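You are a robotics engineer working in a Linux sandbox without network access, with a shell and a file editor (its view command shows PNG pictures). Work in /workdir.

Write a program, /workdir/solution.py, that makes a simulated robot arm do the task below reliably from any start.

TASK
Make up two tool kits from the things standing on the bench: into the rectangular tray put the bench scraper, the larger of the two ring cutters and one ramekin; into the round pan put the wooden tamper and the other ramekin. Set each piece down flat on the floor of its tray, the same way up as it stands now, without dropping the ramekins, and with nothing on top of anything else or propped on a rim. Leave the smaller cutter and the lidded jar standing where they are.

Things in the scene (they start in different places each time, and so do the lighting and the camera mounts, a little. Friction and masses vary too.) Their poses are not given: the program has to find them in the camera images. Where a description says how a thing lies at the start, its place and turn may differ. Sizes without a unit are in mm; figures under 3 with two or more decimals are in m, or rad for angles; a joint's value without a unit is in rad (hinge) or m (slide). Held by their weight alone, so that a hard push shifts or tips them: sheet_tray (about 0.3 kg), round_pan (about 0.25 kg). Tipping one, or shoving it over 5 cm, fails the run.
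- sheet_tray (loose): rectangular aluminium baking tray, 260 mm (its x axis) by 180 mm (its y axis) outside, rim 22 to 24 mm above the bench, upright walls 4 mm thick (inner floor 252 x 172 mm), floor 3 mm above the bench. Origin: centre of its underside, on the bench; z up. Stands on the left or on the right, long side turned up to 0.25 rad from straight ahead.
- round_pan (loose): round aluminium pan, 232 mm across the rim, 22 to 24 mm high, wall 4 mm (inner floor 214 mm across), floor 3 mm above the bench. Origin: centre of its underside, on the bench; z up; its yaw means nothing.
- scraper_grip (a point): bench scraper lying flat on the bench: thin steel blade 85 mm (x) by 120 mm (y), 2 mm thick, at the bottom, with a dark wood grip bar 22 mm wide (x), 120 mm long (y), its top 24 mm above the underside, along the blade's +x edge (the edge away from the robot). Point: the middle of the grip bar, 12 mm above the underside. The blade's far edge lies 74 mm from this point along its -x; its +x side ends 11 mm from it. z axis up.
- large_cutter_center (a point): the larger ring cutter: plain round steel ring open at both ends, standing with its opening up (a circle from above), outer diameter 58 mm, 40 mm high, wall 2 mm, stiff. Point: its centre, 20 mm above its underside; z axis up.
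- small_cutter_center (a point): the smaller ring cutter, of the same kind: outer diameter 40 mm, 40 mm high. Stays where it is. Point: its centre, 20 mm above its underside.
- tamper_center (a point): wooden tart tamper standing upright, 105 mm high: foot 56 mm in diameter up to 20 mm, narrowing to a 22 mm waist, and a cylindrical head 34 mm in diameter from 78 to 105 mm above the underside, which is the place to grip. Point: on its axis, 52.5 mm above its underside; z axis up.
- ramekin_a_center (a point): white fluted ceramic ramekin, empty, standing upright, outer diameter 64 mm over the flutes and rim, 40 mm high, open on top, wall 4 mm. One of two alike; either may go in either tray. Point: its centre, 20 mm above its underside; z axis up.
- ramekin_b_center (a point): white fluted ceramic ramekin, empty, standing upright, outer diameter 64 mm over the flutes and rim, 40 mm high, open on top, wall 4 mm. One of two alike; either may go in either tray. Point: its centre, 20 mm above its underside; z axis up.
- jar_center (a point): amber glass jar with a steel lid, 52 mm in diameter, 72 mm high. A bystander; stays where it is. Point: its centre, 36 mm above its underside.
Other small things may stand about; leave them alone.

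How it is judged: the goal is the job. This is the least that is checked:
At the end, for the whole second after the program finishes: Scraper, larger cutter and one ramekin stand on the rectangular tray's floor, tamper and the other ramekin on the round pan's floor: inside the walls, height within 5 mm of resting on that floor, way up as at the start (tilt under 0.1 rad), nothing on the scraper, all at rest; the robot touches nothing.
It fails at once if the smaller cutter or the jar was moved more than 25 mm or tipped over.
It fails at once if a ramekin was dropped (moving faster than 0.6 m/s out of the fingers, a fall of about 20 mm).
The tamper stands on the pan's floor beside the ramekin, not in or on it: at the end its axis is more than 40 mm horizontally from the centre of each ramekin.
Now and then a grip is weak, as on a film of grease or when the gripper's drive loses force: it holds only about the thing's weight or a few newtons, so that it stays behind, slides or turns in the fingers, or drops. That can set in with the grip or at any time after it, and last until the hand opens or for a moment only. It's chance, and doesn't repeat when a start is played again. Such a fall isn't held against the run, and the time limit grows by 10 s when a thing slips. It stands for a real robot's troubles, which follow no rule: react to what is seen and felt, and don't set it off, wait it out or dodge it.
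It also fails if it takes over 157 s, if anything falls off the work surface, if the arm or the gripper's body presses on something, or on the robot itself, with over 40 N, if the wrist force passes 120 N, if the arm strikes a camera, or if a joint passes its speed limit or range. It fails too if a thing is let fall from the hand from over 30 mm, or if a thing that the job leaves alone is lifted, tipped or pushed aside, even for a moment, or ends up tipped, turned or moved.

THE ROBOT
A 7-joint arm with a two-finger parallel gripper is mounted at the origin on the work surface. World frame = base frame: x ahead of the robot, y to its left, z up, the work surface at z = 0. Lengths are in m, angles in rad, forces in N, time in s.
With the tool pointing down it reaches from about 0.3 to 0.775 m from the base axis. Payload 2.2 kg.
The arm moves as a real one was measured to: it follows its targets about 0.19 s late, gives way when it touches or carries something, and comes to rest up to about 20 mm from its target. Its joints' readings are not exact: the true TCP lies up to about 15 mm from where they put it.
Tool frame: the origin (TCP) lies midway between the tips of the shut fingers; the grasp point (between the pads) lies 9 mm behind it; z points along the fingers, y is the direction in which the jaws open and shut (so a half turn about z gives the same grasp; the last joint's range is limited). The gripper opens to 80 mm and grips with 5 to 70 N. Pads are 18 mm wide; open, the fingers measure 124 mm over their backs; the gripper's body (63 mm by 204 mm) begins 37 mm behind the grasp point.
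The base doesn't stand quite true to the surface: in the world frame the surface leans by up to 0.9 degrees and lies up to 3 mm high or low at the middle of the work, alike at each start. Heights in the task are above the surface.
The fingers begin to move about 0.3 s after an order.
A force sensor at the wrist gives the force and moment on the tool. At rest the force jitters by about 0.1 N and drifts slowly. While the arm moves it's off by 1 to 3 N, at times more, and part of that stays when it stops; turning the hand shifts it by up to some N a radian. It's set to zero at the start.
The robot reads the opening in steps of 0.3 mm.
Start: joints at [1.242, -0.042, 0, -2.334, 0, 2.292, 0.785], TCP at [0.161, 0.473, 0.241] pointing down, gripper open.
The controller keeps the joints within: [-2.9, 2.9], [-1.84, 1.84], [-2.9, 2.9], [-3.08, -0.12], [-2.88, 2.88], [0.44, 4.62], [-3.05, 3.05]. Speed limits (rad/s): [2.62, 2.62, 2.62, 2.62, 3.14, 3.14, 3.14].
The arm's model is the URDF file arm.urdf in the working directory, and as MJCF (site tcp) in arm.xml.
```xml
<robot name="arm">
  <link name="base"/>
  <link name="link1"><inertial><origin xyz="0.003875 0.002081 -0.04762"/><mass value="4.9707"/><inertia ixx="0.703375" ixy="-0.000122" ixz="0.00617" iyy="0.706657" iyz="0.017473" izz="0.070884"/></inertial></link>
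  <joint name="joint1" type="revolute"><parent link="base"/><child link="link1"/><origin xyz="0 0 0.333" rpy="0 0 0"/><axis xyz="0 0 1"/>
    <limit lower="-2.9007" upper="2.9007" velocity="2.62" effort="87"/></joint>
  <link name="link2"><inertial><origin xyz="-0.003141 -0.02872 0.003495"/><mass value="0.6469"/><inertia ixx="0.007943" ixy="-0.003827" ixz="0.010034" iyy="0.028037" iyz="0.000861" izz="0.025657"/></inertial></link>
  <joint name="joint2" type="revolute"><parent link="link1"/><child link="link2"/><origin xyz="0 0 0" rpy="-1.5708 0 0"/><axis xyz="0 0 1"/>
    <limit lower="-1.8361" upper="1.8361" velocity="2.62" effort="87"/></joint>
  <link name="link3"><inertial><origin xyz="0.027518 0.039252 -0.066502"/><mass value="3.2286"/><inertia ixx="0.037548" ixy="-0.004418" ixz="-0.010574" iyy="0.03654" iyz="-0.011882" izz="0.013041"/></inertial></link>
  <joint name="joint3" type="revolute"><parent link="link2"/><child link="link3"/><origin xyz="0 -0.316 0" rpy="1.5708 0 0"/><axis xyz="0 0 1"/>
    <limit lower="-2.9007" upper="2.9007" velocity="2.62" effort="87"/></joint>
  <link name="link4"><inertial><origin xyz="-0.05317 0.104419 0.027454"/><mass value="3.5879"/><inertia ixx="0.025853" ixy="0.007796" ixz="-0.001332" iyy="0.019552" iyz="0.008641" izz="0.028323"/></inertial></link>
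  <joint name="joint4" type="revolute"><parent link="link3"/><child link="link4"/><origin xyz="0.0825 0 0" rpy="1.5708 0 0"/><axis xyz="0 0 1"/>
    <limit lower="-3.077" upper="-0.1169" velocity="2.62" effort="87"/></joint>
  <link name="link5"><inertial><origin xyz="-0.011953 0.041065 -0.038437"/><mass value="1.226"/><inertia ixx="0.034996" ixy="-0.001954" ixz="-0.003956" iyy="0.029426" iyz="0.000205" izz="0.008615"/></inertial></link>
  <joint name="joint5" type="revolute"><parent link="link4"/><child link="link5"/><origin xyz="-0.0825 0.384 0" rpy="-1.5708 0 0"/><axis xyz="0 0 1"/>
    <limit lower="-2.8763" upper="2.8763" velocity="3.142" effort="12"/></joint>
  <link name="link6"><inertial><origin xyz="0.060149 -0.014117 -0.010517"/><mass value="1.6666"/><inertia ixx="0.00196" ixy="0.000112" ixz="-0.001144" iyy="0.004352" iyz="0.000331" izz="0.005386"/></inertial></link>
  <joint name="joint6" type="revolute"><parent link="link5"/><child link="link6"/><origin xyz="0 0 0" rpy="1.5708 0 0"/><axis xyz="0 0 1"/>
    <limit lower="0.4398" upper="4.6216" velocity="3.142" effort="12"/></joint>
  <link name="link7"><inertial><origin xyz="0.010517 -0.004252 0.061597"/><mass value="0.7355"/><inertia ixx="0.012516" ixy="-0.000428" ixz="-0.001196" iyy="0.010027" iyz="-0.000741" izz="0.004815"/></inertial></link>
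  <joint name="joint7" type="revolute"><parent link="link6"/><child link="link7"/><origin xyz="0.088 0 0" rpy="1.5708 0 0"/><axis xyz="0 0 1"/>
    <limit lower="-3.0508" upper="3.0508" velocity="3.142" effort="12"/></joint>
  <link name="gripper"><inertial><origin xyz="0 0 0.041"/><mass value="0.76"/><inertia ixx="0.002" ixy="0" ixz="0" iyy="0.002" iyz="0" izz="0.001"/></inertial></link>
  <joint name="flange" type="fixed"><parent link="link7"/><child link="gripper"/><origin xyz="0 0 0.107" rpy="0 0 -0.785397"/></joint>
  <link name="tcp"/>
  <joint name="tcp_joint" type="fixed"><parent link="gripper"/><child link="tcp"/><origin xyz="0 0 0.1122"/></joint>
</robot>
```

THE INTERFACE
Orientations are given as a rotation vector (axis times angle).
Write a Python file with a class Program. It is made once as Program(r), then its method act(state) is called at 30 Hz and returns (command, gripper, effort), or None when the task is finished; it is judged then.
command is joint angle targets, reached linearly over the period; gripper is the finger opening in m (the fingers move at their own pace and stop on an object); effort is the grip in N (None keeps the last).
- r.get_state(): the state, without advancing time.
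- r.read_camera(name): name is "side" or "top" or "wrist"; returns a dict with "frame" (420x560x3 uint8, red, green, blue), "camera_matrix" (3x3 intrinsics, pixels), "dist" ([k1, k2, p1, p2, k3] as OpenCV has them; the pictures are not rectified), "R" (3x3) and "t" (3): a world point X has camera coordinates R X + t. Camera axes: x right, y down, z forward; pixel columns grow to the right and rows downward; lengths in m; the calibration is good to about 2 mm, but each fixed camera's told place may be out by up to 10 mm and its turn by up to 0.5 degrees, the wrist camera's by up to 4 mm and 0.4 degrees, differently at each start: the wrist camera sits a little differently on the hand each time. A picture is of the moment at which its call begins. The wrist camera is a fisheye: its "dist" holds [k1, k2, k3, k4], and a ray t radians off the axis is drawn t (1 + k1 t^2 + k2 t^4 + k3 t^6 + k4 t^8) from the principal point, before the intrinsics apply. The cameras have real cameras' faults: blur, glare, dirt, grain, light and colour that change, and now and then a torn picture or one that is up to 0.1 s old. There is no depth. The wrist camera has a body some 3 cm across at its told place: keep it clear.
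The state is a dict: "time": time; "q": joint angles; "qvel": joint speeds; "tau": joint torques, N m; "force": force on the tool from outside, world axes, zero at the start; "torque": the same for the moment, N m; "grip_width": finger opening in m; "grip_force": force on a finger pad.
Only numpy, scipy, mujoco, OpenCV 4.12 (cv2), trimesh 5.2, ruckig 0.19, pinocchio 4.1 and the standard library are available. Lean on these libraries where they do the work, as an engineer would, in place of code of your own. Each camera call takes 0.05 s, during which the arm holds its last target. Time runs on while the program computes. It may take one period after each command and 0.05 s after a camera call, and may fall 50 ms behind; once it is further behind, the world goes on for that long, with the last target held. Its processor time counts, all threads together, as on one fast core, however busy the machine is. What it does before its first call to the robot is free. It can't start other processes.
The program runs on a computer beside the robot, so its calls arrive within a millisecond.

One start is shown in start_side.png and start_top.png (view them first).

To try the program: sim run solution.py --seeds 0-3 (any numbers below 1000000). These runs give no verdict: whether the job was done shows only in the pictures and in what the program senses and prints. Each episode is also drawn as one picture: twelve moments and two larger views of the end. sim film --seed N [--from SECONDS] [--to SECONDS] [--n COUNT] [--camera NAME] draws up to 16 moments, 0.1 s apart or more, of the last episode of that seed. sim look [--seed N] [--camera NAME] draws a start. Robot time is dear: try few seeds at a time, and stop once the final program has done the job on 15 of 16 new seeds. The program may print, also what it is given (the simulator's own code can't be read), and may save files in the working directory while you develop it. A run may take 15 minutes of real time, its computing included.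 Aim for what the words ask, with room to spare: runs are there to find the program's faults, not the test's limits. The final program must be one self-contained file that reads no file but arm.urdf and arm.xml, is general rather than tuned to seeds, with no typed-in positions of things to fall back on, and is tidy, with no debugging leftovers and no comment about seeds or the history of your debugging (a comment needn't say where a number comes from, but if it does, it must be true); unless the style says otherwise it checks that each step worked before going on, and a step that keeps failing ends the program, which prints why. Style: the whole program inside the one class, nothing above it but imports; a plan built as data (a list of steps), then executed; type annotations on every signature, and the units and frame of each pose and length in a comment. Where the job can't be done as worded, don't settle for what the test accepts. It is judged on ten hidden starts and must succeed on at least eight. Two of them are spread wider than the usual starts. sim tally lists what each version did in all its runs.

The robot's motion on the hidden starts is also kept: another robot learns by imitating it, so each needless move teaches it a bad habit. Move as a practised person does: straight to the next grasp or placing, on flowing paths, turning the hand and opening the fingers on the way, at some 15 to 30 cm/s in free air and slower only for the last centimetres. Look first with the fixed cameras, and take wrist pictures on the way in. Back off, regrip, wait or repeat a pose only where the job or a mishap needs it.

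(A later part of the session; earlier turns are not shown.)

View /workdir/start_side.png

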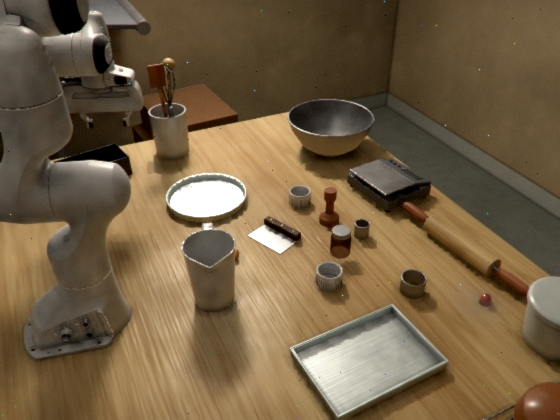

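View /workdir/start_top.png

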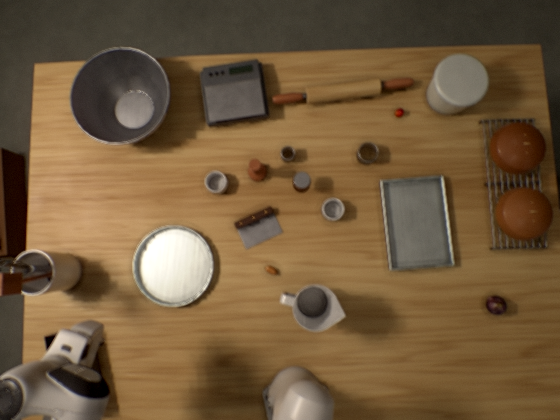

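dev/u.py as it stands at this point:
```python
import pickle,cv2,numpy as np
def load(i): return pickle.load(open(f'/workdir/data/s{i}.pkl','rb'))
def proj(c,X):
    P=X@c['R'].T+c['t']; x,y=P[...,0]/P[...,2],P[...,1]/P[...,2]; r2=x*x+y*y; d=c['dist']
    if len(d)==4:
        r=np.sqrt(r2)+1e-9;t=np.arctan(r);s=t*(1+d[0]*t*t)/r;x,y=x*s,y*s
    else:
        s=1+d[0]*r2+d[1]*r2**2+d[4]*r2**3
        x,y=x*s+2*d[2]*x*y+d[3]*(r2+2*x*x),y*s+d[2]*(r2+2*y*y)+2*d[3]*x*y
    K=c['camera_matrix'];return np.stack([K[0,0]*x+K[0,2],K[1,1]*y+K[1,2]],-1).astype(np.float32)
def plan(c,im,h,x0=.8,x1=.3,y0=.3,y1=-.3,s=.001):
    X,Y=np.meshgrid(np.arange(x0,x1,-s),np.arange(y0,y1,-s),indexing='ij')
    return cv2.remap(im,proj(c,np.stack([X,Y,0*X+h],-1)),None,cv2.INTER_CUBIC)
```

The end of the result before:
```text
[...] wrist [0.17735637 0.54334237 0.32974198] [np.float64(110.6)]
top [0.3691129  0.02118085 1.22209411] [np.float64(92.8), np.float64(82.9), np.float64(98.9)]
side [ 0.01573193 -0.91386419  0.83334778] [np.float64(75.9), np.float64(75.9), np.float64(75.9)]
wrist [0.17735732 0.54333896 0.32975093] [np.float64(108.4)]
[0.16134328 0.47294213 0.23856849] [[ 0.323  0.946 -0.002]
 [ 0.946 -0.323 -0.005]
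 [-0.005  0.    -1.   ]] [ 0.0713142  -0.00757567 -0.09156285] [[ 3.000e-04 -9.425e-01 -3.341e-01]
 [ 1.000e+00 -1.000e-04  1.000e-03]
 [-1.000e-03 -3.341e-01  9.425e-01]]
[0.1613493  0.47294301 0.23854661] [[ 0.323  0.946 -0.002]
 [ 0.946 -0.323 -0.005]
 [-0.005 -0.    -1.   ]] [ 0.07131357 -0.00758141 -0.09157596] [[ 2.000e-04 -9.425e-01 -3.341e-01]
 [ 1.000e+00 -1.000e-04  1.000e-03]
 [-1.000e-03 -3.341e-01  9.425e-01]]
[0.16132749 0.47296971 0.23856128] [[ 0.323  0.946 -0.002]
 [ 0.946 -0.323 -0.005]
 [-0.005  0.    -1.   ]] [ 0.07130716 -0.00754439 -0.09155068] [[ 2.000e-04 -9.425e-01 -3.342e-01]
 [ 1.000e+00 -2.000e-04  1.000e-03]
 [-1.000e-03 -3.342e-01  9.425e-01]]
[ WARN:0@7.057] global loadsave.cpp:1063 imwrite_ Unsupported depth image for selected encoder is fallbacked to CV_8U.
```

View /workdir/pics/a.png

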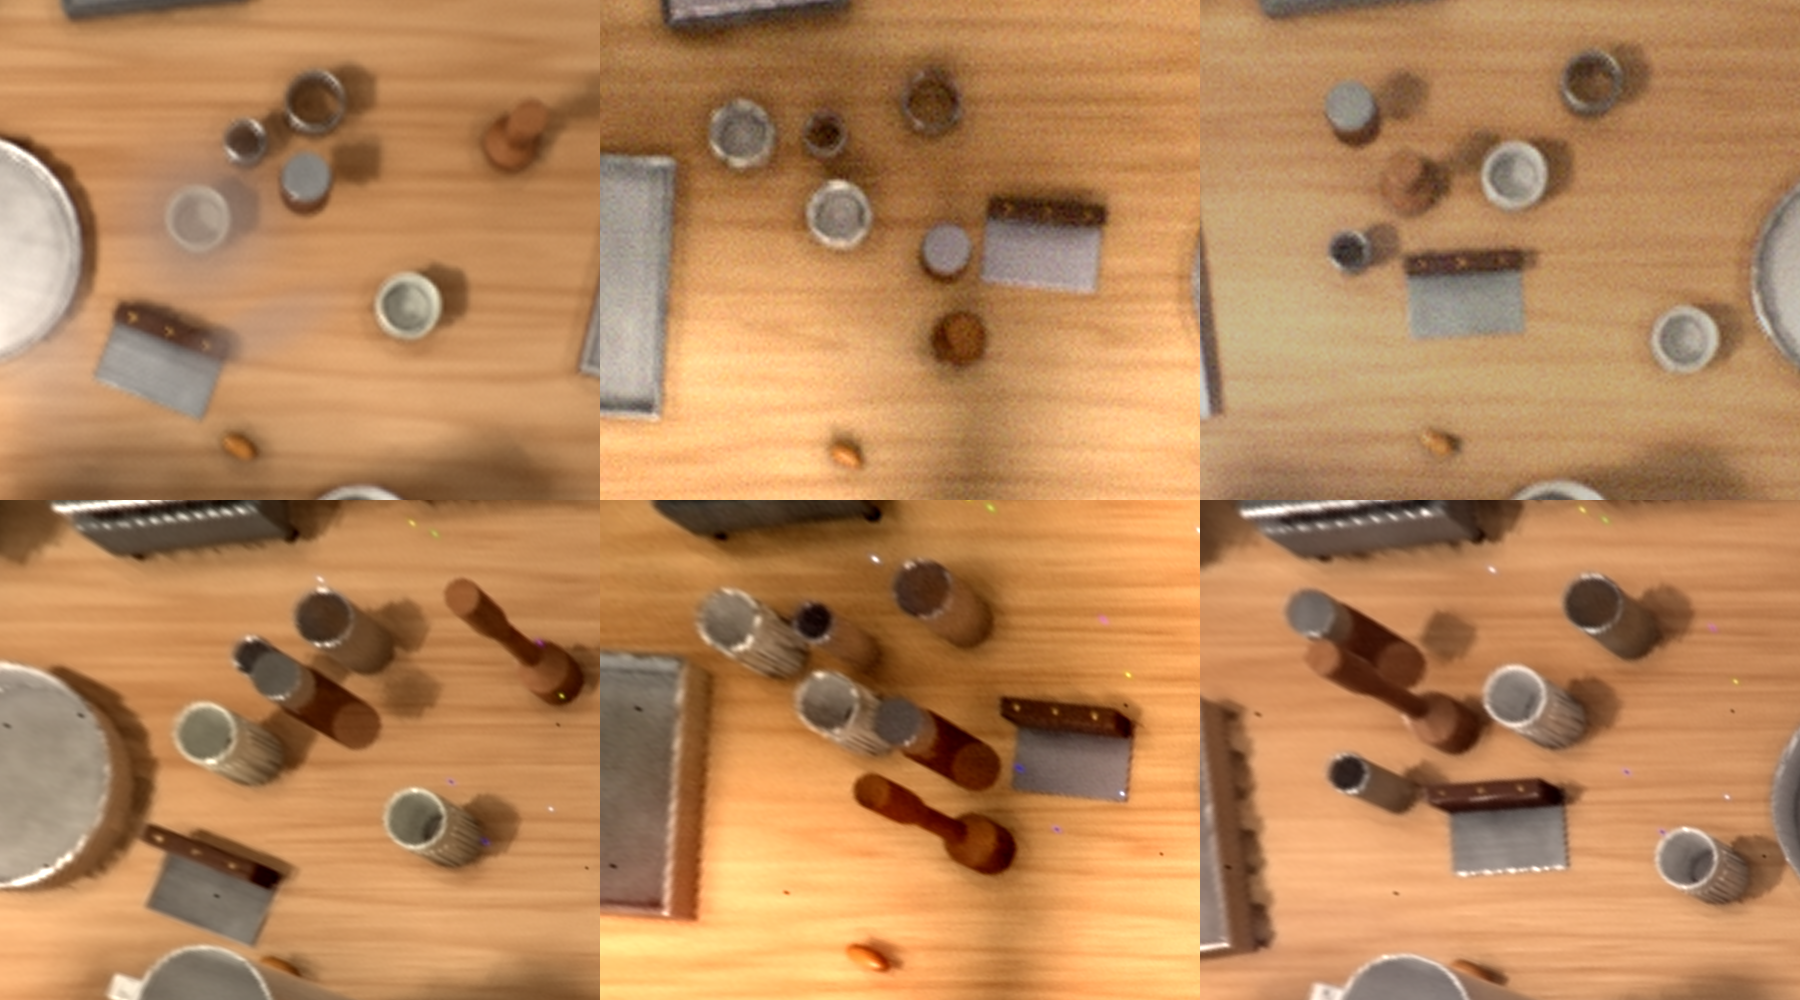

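```bash
cd /workdir/dev; cat > v2.py <<'E'
from u import *
rows=[]
for i,cam in [(0,'top'),(6,'top'),(11,'top'),(4,'side'),(11,'side'),(15,'side')]:
    d=load(i);im=np.median([c['frame'] for c in d[cam]],0).astype(np.float32)
    L=np.log(cv2.GaussianBlur(im,(0,0),.8)+8)
    F=np.dstack([L[...,2]-L[...,0],L[...,1],L[...,0]-L[...,1]])
    s=cv2.resize(F,None,fx=.25,fy=.25,interpolation=cv2.INTER_AREA)
    from scipy.ndimage import median_filter
    bg=cv2.resize(median_filter(s,(17,17,1)),(560,420))
    D=F-bg
    sl=np.s_[100:300,130:460] if cam=='top' else np.s_[140:340,170:500]
    rows.append(np.hstack([im[sl][...,::-1]]+[np.dstack([128+D[sl][...,k]*g]*3) for k,g in enumerate([200,120,400])]))
cv2.imwrite('../pics/a.png',cv2.resize(np.clip(np.vstack(rows),0,255).astype('u1'),None,fx=1.3,fy=1.3))
E
python3 v2.py
```

View /workdir/pics/a.png

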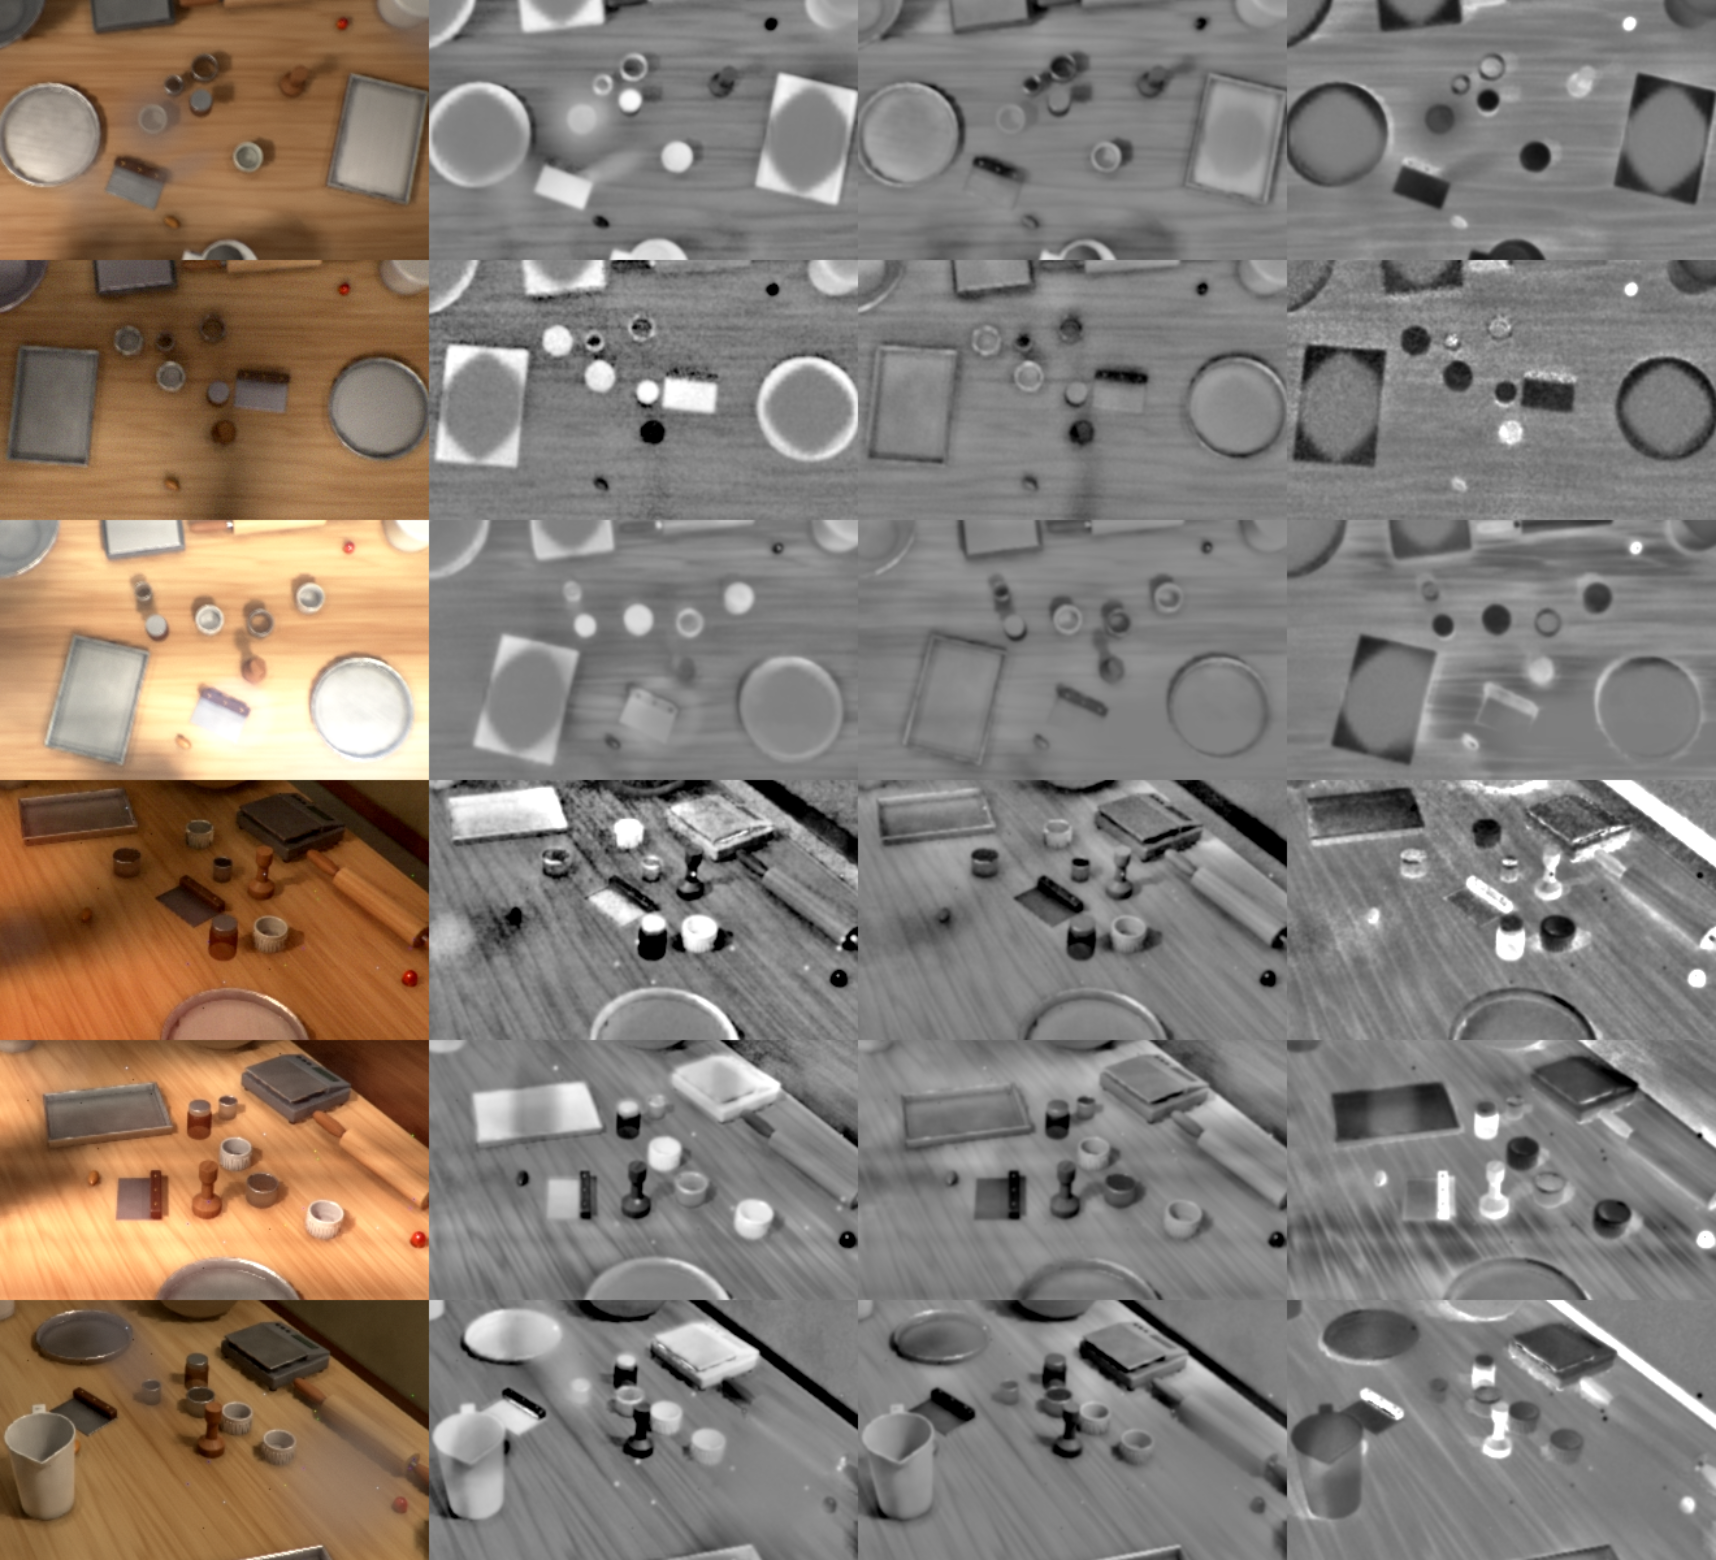

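```bash
cd /workdir/dev; cat > vis.py <<'E'
import cv2, numpy as np, itertools
from types import SimpleNamespace as NS
class V:
    RADIUS=dict(ramekin=.032,large_cutter=.029,small_cutter=.02,tamper=.028,jar=.026,pan=.116)
    def __init__(s): s.maps={}
    def view(s,name,shots):
        c=shots[0];K=c['camera_matrix']
        if name not in s.maps:
            f=cv2.fisheye.initUndistortRectifyMap if name=='wrist' else cv2.initUndistortRectifyMap
            s.maps[name]=f(K,c['dist'],np.eye(3),K,(560,420),cv2.CV_16SC2)
        fr=[x['frame'].astype(np.float32) for x in shots]
        im=np.median([f*fr[0].mean()/f.mean() for f in fr],0)
        im=cv2.remap(im,*s.maps[name],cv2.INTER_LINEAR,borderMode=cv2.BORDER_REPLICATE)
        L=cv2.log(cv2.GaussianBlur(im,(0,0),.8)+12)
        C=cv2.transform(L,np.array([[.3,.5,.2],[-1.,0,1.],[2,-2,0]],np.float32))
        gx=cv2.Sobel(C,-1,1,0,scale=.125);gy=cv2.Sobel(C,-1,0,1,scale=.125)
        one=np.ones((1,3),np.float32)
        xx,yy,xy=[cv2.transform(a,one) for a in (gx*gx,gy*gy,gx*gy)]
        tr=xx+yy;k=9*np.median(tr[::4,::4])
        E=np.dstack([xx-yy,2*xy])/(tr+k)[...,None]
        T=C[...,1]-.7*C[...,2]
        sm=cv2.resize(T,None,fx=.25,fy=.25,interpolation=cv2.INTER_AREA)
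        bg=cv2.medianBlur(np.clip(sm*60+200,0,255).astype('u1'),21).astype(np.float32)
        T=np.tanh((T-cv2.resize((bg-200)/60,(560,420)))/.3)
        F=np.dstack([E,T])
        return NS(P=(K@np.c_[c['R'],c['t']]).astype(np.float32),eye=-c['R'].T@c['t'],sharp=F,soft=cv2.GaussianBlur(F,(0,0),1.),im=im)
    @staticmethod
    def arc(r,z,half=np.pi,n=24):
        a=(np.arange(n)+.5)/n*2*half-half
        return np.c_[r*np.cos(a),r*np.sin(a),np.full(n,z),-np.sin(a),np.cos(a),0*a]
    @staticmethod
    def line(a,b,n=8):
        a,b=np.array(a),np.array(b);t=(np.arange(n)[:,None]+.5)/n
        return np.c_[a+t*(b-a),np.tile((b-a)/np.linalg.norm(b-a),(n,1))]
    def box(s,x0,x1,y,z,n=8):
        c=[(x0,-y,z),(x1,-y,z),(x1,y,z),(x0,y,z)]
        return np.vstack([s.line(c[i-1],c[i],n) for i in range(4)])
    def model(s,kind,name):
        arc,line=s.arc,s.line;side=name=='side'
        def flanks(r,z0,z1,r1=None): return [line((0,g*r,z0),(0,g*(r1 or r),z1),4) for g in(1,-1)]
        def tint(p,w): return np.c_[p[:,:3],np.full(len(p),w/len(p))]
        if kind=='ramekin':
            e=[arc(.032,.04)]+(flanks(.031,0,.04)+[arc(.03,0,1.3,8)] if side else [])
            t=[tint(arc(.026,.04,n=12),.7),tint(arc(.01,.04,n=4),.3),tint(arc(.04,.04,n=12),-.3) if not side else tint(arc(.032,.015,1.,4),.0)]
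        elif 'cutter' in kind:
            r=s.RADIUS[kind]
            e=[arc(r+.001,.04),arc(r-.003,.04,n=16)]+(flanks(r,0,.04)+[arc(r,0,1.3,8)] if side else [])
            t=[tint(arc(r-.001,.04,n=16),.8),tint(arc(r/3,.04,n=4),-.3),tint(arc(r+.008,.04,n=12),-.3)]
        elif kind=='jar':
            e=[arc(.024,.072)]+(flanks(.026,0,.06)+[arc(.026,0,1.3,8)] if side else [])
            t=[tint(arc(.016,.072,n=8),.5),tint(arc(.026,.03,.8,6),-.5)] if side else [tint(arc(.016,.072,n=8),1),tint(arc(.032,.072,n=12),-.5)]
        elif kind=='tamper':
            e=[arc(.017,.105,n=12),arc(.028,.0,1.5,12)]+(flanks(.017,.078,.105)+flanks(.011,.04,.07)+flanks(.028,0,.02) if side else [arc(.028,.02,2.,12)])
            t=[tint(line((0,0,.02),(0,0,.105)),-.6),tint(arc(.022,.02,1.8,6),-.4)]
        elif kind=='scraper':
            e=[s.box(-.011,.011,.06,.024,6),line((-.074,-.06,.002),(-.074,.06,.002)),*[line((-.074,y,.002),(-.015,y,.002),4) for y in(-.06,.06)]]
            t=[tint(line((0,-.055,.024),(0,.055,.024)),-.4),tint(s.box(-.066,-.03,.05,.002,3),.6)]
        elif kind=='tray':
            e=[s.box(-.13,.13,.09,.023,12)];t=[tint(s.box(-.122,.122,.082,.023),.5),tint(s.box(-.14,.14,.1,.023),-.5)]
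        elif kind=='pan':
            e=[arc(.116,.023,n=48)];t=[tint(arc(.108,.023),.5),tint(arc(.126,.023),-.5)]
        return np.vstack(e).astype(np.float32),np.vstack(t).astype(np.float32)
    def score(s,v,kind,name,poses,field='sharp',parts=False):
        e,t=s.model(kind,name);poses=poses.astype(np.float32)
        yaw=np.arctan2(v.eye[1]-poses[:,1],v.eye[0]-poses[:,0]).astype(np.float32) if kind in s.RADIUS else poses[:,3]
        c,sn=np.cos(yaw)[:,None],np.sin(yaw)[:,None];P=v.P
        A=np.stack([c*P[:,0]+sn*P[:,1],c*P[:,1]-sn*P[:,0],np.broadcast_to(P[:,2],(len(c),3)),poses[:,:3]@P[:,:3].T+P[:,3]],2).transpose(1,0,2)
        X=np.vstack([e[:,:3],t[:,:3]]);h=A@np.c_[X,np.ones(len(X),np.float32)].T
        u,w=h[0]/h[2],h[1]/h[2];m=len(e)
        d=A[...,:3]@e[:,3:].T;du,dw=d[0]-u[:,:m]*d[2],d[1]-w[:,:m]*d[2]
        f=cv2.remap(getattr(v,field),u,w,cv2.INTER_LINEAR)
        es=((f[:,:m,0]*(dw*dw-du*du)-f[:,:m,1]*2*du*dw)/(du*du+dw*dw)).mean(1)
        ts=f[:,m:,2]@t[:,3]
        return (es,ts) if parts else es+.5*ts
    @staticmethod
    def grid(*ax): return np.stack(np.meshgrid(*ax,indexing='ij'),-1).reshape(-1,len(ax))
    def polish(s,v,kind,name,p,reach,step=.002):
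        a=np.arange(-reach,reach+1e-6,step)
        for k in range(2):
            g=p+s.grid(a,a,[0],[0] if kind in s.RADIUS else np.arange(-2,3)*(.04 if k==0 else .01))
            sc=s.score(v,kind,name,g);p=g[sc.argmax()];a=np.arange(-2,3)*step/3
        return p,sc.max()
    def survey(s,top,side):
        out={};sh=[]
        for kind,yaws in [('tray',np.arange(-.4,.41,.1)),('pan',[0]),('scraper',np.arange(-.9,.91,.15))]:
            g=s.grid(np.arange(.3,.76,.008),np.arange(-.56,.56,.008) if kind!='scraper' else np.arange(-.35,.35,.008),[0],yaws)
            g=np.array_split(g,len(g)//20000+1)
            sc=np.concatenate([s.score(top,kind,'top',x,'soft') for x in g]);g=np.vstack(g)
            p,a=s.polish(top,kind,'top',g[sc.argmax()],.008)
            q,b=s.polish(side,kind,'side',p,.036,.003)
            out[kind]=p;sh.append(q-p);print('  ',kind,p.round(3),round(a,2),(q-p).round(3),round(b,2))
        shift=np.median(sh,0)*[1,1,0,0]
        xs,ys=np.arange(.3,.78,.004),np.arange(-.36,.36,.004)
        g=s.grid(xs,ys,[0],[0]);cands={}
        free=np.ones(len(g),bool)
        for kind,(x0,x1,y) in dict(tray=(-.13,.13,.09),scraper=(-.074,.011,.06)).items():
            p=out[kind];c,sn=np.cos(p[3]),np.sin(p[3]);l=(g[:,:2]-p[:2])@np.array([[c,-sn],[sn,c]])
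            free&=~((l[:,0]>x0-.012)&(l[:,0]<x1+.012)&(abs(l[:,1])<y+.012))
        free&=np.linalg.norm(g[:,:2]-out['pan'][:2],axis=1)>.128
        for kind in ['ramekin','tamper','jar','large_cutter','small_cutter']:
            a=s.score(top,kind,'top',g).reshape(len(xs),-1)
            b=cv2.dilate(s.score(side,kind,'side',g+shift).reshape(len(xs),-1),np.ones((5,5)))
            m=(a+b)*free.reshape(a.shape);pk=np.flatnonzero(m==cv2.dilate(m,np.ones((9,9))))
            pk=pk[np.argsort(-m.flat[pk])][:6]
            cands[kind]=[(m.flat[i],g[i],a.flat[i],b.flat[i]) for i in pk]
        kinds=['ramekin','ramekin','tamper','jar','large_cutter','small_cutter']
        res=[]
        def rec(ch):
            if len(ch)==6: res.append((sum(c[0] for c in ch),ch));return
            k=kinds[len(ch)]
            for c in cands[k]:
                if len(ch)==1 and c[0]>ch[0][0]: continue
                if all(np.hypot(*(c[1]-o[1])[:2])>s.RADIUS[k]+s.RADIUS[ko]-.008 for o,ko in zip(ch,kinds)): rec(ch+[c])
        rec([]);res.sort(key=lambda x:-x[0]);best=res[0][1]
        for i,k in enumerate(kinds):
            alt=next((t for t,ch in res if np.hypot(*(ch[i][1]-best[i][1])[:2])>.02),0)
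            print('  ',k,best[i][1][:2].round(3),'%.2f %.2f margin %.2f'%(best[i][2],best[i][3],res[0][0]-alt))
            out[k+('2' if i==1 else '')]=s.polish(top,k,'top',best[i][1],.004)[0]
        return out
if __name__=='__main__':
    from u import *
    import time,sys
    ims=[];allp={}
    for i in range(16):
        d=load(i);v=V();t=time.process_time();print(i)
        top,side=v.view('top',d['top']),v.view('side',d['side']);o=v.survey(top,side);print('   t',time.process_time()-t);allp[i]=o
        im=cv2.resize(top.im[...,::-1],None,fx=1.4,fy=1.4).clip(0,255).astype('u1').copy()
        for k,p in o.items():
            h=top.P@[p[0],p[1],.04,1];cv2.putText(im,k[0].upper() if k not in('tray','scraper') else k[:2],tuple((h[:2]/h[2]*1.4+[-4,4]).astype(int)),0,.45,(0,255,0),1)
        ims.append(im[160:420,170:640])
    cv2.imwrite('../pics/a.png',np.vstack([np.hstack(ims[4*j:4*j+4]) for j in range(4)]));pickle.dump(allp,open('../data/poses.pkl','wb'))
E
OMP_NUM_THREADS=1 python3 vis.py
```

View /workdir/pics/a.png

```text
0
   tray [ 0.536 -0.405  0.    -0.25 ] 1.18 [-0.014 -0.007  0.     0.   ] 1.21
   pan [0.553 0.34  0.    0.   ] 1.15 [-0.016 -0.009  0.     0.   ] 1.15
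   scraper [ 0.473  0.131  0.    -0.35 ] 1.07 [-0.013 -0.004  0.     0.   ] 1.14
   ramekin [ 0.496 -0.108] 1.42 1.17 margin 1.00
   ramekin [0.58  0.104] 0.95 1.21 margin 0.98
   tamper [ 0.664 -0.216] 1.03 1.23 margin 1.39
   jar [ 0.616 -0.004] 1.50 1.13 margin 1.86
   large_cutter [ 0.696 -0.012] 1.06 0.87 margin 0.98
   small_cutter [0.664 0.052] 0.89 0.52 margin 1.42
   t 6.722086741
1
   tray [0.367 0.31  0.    0.22 ] 1.03 [ 0.004 -0.028  0.    -0.01 ] 1.07
   pan [ 0.414 -0.374  0.     0.   ] 1.15 [ 0.005 -0.026  0.     0.   ] 1.18
   scraper [0.557 0.035 0.    0.19 ] 1.16 [ 0.001 -0.031  0.    -0.02 ] 1.13
   ramekin [ 0.536 -0.112] 1.36 1.25 margin 0.86
   ramekin [0.636 0.032] 1.33 1.17 margin 0.75
   tamper [ 0.636 -0.216] 1.13 1.19 margin 1.61
   jar [0.704 0.144] 1.41 1.19 margin 1.78
   large_cutter [ 0.68  -0.048] 0.92 1.01 margin 0.75
   small_cutter [0.612 0.152] 1.05 0.89 margin 1.81
   t 6.6730964319999995
2
   tray [ 0.415 -0.42   0.    -0.2  ] 1.07 [ 0.001  0.01   0.    -0.02 ] 1.0
   pan [0.498 0.249 0.    0.   ] 1.16 [-0.004  0.003  0.     0.   ] 0.98
   scraper [0.562 0.003 0.    0.09 ] 1.17 [0.001 0.008 0.    0.   ] 0.89
   ramekin [ 0.596 -0.124] 1.32 1.22 margin 1.34
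   ramekin [ 0.716 -0.044] 1.23 1.15 margin 1.31
   tamper [0.7   0.156] 1.10 1.22 margin 1.14
   jar [0.472 0.08 ] 1.31 0.97 margin 2.23
   large_cutter [0.616 0.092] 1.07 1.08 margin 1.31
   small_cutter [ 0.516 -0.22 ] 1.03 1.11 margin 2.23
   t 2.765993742000001
3
   tray [0.38  0.254 0.    0.03 ] 1.1 [ 0.003 -0.008  0.     0.   ] 1.21
   pan [ 0.339 -0.35   0.     0.   ] 1.13 [0.003 0.007 0.    0.   ] 1.26
   scraper [ 0.496 -0.09   0.     0.06 ] 1.2 [ 0.    -0.003  0.    -0.05 ] 0.85
   ramekin [ 0.58  -0.212] 1.37 1.20 margin 1.42
   ramekin [0.656 0.116] 1.18 0.92 margin 1.08
   tamper [0.636 0.012] 1.13 0.90 margin 1.01
   jar [ 0.72  -0.088] 1.23 1.42 margin 2.26
   large_cutter [ 0.608 -0.072] 0.84 1.15 margin 1.10
   small_cutter [0.576 0.156] 0.95 1.14 margin 1.02
   t 2.945075514999999
4
   tray [ 0.448  0.417  0.    -0.22 ] 1.18 [-0.007 -0.008  0.     0.01 ] 0.9
   pan [ 0.44  -0.343  0.     0.   ] 1.2 [ 0.002 -0.009  0.     0.   ] 1.14
   scraper [0.575 0.026 0.    0.26 ] 1.29 [-0.003 -0.009  0.    -0.04 ] 1.05
   ramekin [ 0.624 -0.148] 1.47 1.17 margin 1.44
   ramekin [0.664 0.208] 1.40 1.04 margin 1.44
   tamper [ 0.692 -0.008] 0.82 0.97 margin 0.73
   jar [ 0.536 -0.132] 1.50 1.16 margin 1.88
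   large_cutter [0.48  0.176] 0.68 0.74 margin 1.44
   small_cutter [0.644 0.068] 1.07 0.82 margin 1.68
   t 1.9701463090000004
5
   tray [ 0.347 -0.261  0.    -0.11 ] 1.15 [-0.002  0.001  0.     0.   ] 1.19
   pan [0.43  0.409 0.    0.   ] 1.04 [-0.004  0.012  0.     0.   ] 1.16
   scraper [0.548 0.051 0.    0.1  ] 1.14 [-0.002  0.007  0.    -0.02 ] 1.16
   ramekin [0.668 0.092] 1.36 1.18 margin 1.01
   ramekin [0.644 0.232] 1.36 1.09 margin 0.99
   tamper [ 0.652 -0.08 ] 1.06 1.28 margin 1.50
   jar [ 0.568 -0.092] 1.43 1.26 margin 1.47
   large_cutter [ 0.58  -0.228] 0.97 1.04 margin 0.99
   small_cutter [0.6   0.148] 1.05 0.78 margin 1.47
   t 2.7027843490000016
6
   tray [ 0.521  0.328  0.    -0.06 ] 1.05 [0.013 0.01  0.    0.   ] 0.99
   pan [ 0.524 -0.415  0.     0.   ] 1.06 [0.006 0.01  0.    0.   ] 1.18
   scraper [ 0.593 -0.149  0.    -0.09 ] 1.08 [ 0.005  0.007  0.    -0.04 ] 1.14
   ramekin [0.588 0.06 ] 1.25 1.10 margin 0.98
   ramekin [0.668 0.16 ] 1.21 1.01 margin 0.98
   tamper [ 0.464 -0.06 ] 1.18 1.35 margin 1.66
   jar [ 0.548 -0.044] 1.42 1.24 margin 2.02
   large_cutter [ 0.696 -0.032] 0.64 0.80 margin 0.98
   small_cutter [0.664 0.076] 0.92 0.70 margin 0.90
   t 3.360159565
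7
   tray [ 0.578 -0.403  0.    -0.13 ] 1.22 [-0.006  0.004  0.    -0.01 ] 0.87
   pan [0.416 0.328 0.    0.   ] 1.22 [-0.005  0.006  0.     0.   ] 1.13
   scraper [ 0.45  -0.065  0.    -0.51 ] 1.28 [-0.005  0.008  0.    -0.01 ] 1.23
   ramekin [0.648 0.084] 1.39 1.19 margin 1.44
   ramekin [0.628 0.2  ] 1.41 1.14 margin 1.44
   tamper [ 0.628 -0.08 ] 1.16 0.99 margin 1.16
   jar [ 0.552 -0.16 ] 1.43 1.33 margin 2.00
   large_cutter [ 0.696 -0.152] 1.26 1.14 margin 1.44
   small_cutter [0.688 0.004] 1.25 0.61 margin 0.77
   t 2.6427455440000003
8
   tray [ 0.419 -0.39   0.     0.14 ] 1.12 [-0.006 -0.01   0.    -0.01 ] 0.92
   pan [0.522 0.309 0.    0.   ] 1.14 [-0.008 -0.019  0.     0.   ] 1.14
   scraper [ 0.494 -0.032  0.    -0.46 ] 1.24 [-0.007 -0.016  0.    -0.02 ] 1.24
   ramekin [0.688 0.024] 1.33 1.22 margin 0.80
   ramekin [ 0.7   -0.076] 1.37 1.06 margin 0.80
   tamper [0.568 0.104] 1.03 1.13 margin 1.17
   jar [ 0.676 -0.16 ] 1.50 1.19 margin 1.96
   large_cutter [0.676 0.22 ] 1.14 0.85 margin 0.80
   small_cutter [ 0.588 -0.096] 1.00 0.92 margin 0.94
   t 2.3249035709999966
9
   tray [0.503 0.401 0.    0.13 ] 0.86 [-0.025  0.     0.     0.   ] 1.05
   pan [ 0.527 -0.372  0.     0.   ] 0.97 [-0.02  -0.001  0.     0.   ] 1.23
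   scraper [0.541 0.037 0.    0.06 ] 0.99 [-0.023  0.003  0.     0.02 ] 1.02
   ramekin [ 0.624 -0.012] 1.25 1.26 margin 0.71
   ramekin [ 0.46  -0.184] 1.20 1.18 margin 0.65
   tamper [0.62  0.088] 0.61 1.05 margin 1.07
   jar [0.684 0.148] 1.32 1.14 margin 1.86
   large_cutter [ 0.716 -0.092] 0.89 0.88 margin 0.65
   small_cutter [0.548 0.152] 0.77 0.88 margin 1.64
   t 2.1650847069999983
10
   tray [ 0.398  0.413  0.    -0.18 ] 1.05 [-0.005  0.023  0.     0.   ] 1.02
   pan [ 0.455 -0.271  0.     0.   ] 1.19 [-0.001  0.009  0.     0.   ] 1.21
   scraper [0.548 0.163 0.    0.24 ] 1.25 [-0.002  0.017  0.    -0.01 ] 1.08
   ramekin [ 0.584 -0.1  ] 1.41 1.24 margin 0.68
   ramekin [ 0.672 -0.052] 1.38 1.06 margin 0.59
   tamper [0.684 0.176] 0.98 1.13 margin 1.39
   jar [ 0.66 -0.14] 1.50 1.24 margin 1.98
   large_cutter [0.616 0.048] 1.06 0.85 margin 0.59
   small_cutter [0.688 0.088] 1.14 0.89 margin 2.12
   t 2.8870676599999996
11
   tray [ 0.437  0.255  0.    -0.23 ] 1.1 [0.013 0.005 0.    0.   ] 0.98
   pan [ 0.414 -0.349  0.     0.   ] 0.94 [0.01  0.001 0.    0.   ] 1.06
   scraper [ 0.427 -0.04   0.    -0.43 ] 0.68 [0.013 0.009 0.    0.01 ] 1.1
   ramekin [ 0.616 -0.004] 1.41 1.20 margin 0.81
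   ramekin [ 0.664 -0.236] 1.32 1.16 margin 0.75
   tamper [ 0.5   -0.104] 1.06 1.21 margin 1.21
   jar [0.596 0.116] 1.48 1.16 margin 1.72
   large_cutter [ 0.612 -0.12 ] 0.96 0.81 margin 0.75
   small_cutter [0.68  0.148] 0.83 0.66 margin 0.82
   t 3.499366594999998
12
   tray [ 0.493 -0.35   0.    -0.17 ] 1.12 [-0.008 -0.007  0.     0.01 ] 1.23
   pan [0.443 0.423 0.    0.   ] 1.19 [-0.018  0.     0.     0.   ] 1.1
   scraper [0.478 0.147 0.    0.39 ] 1.09 [-0.014 -0.001  0.    -0.04 ] 1.17
   ramekin [ 0.68  -0.116] 1.41 1.28 margin 0.80
   ramekin [ 0.676 -0.216] 1.40 1.29 margin 0.80
   tamper [0.604 0.   ] 1.02 1.05 margin 1.32
   jar [0.632 0.08 ] 1.53 1.07 margin 1.50
   large_cutter [0.648 0.164] 1.25 0.68 margin 0.80
   small_cutter [0.708 0.016] 1.20 0.92 margin 1.72
   t 4.641153497000005
13
   tray [ 0.477 -0.339  0.    -0.13 ] 0.97 [-0.016 -0.012  0.     0.   ] 1.24
   pan [0.391 0.324 0.    0.   ] 0.79 [-0.012  0.     0.     0.   ] 1.14
   scraper [ 0.5    0.121  0.    -0.01 ] 0.64 [-0.015 -0.008  0.    -0.03 ] 1.16
   ramekin [ 0.684 -0.128] 1.19 1.21 margin 0.97
   ramekin [0.684 0.116] 1.21 0.79 margin 0.88
   tamper [0.608 0.056] 0.51 1.06 margin 0.87
   jar [ 0.572 -0.14 ] 1.40 1.39 margin 2.14
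   large_cutter [ 0.672 -0.028] 0.86 1.12 margin 0.88
   small_cutter [ 0.584 -0.02 ] 0.77 0.96 margin 0.93
   t 4.177266979000002
14
   tray [0.401 0.442 0.    0.18 ] 1.09 [-0.005 -0.011  0.     0.   ] 1.09
   pan [ 0.435 -0.336  0.     0.   ] 1.15 [-0.002 -0.013  0.     0.   ] 1.24
   scraper [ 0.538  0.079  0.    -0.36 ] 1.1 [-0.004 -0.017  0.     0.01 ] 1.09
   ramekin [ 0.564 -0.092] 1.33 1.24 margin 0.68
   ramekin [0.684 0.096] 1.36 0.97 margin 0.64
   tamper [0.6   0.012] 0.94 1.09 margin 1.18
   jar [ 0.68  -0.036] 1.44 1.25 margin 1.83
   large_cutter [0.66  0.204] 1.13 0.90 margin 0.64
   small_cutter [ 0.672 -0.144] 1.03 0.95 margin 2.00
   t 3.2802584769999967
15
   tray [ 0.47 -0.42  0.   -0.22] 1.07 [-0.007 -0.003  0.    -0.02 ] 1.1
   pan [0.518 0.443 0.    0.   ] 1.22 [-0.005 -0.014  0.     0.   ] 0.97
   scraper [0.437 0.177 0.    0.35 ] 1.19 [-0.005 -0.011  0.    -0.02 ] 1.09
   ramekin [ 0.668 -0.008] 1.34 1.14 margin 0.90
   ramekin [ 0.696 -0.12 ] 1.31 1.04 margin 0.90
   tamper [ 0.588 -0.048] 1.05 1.16 margin 2.63
   jar [0.668 0.156] 1.48 1.06 margin 1.61
   large_cutter [0.632 0.076] 1.25 0.86 margin 0.90
   small_cutter [0.556 0.152] 1.25 0.63 margin 1.87
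   t 2.0111006180000004
```

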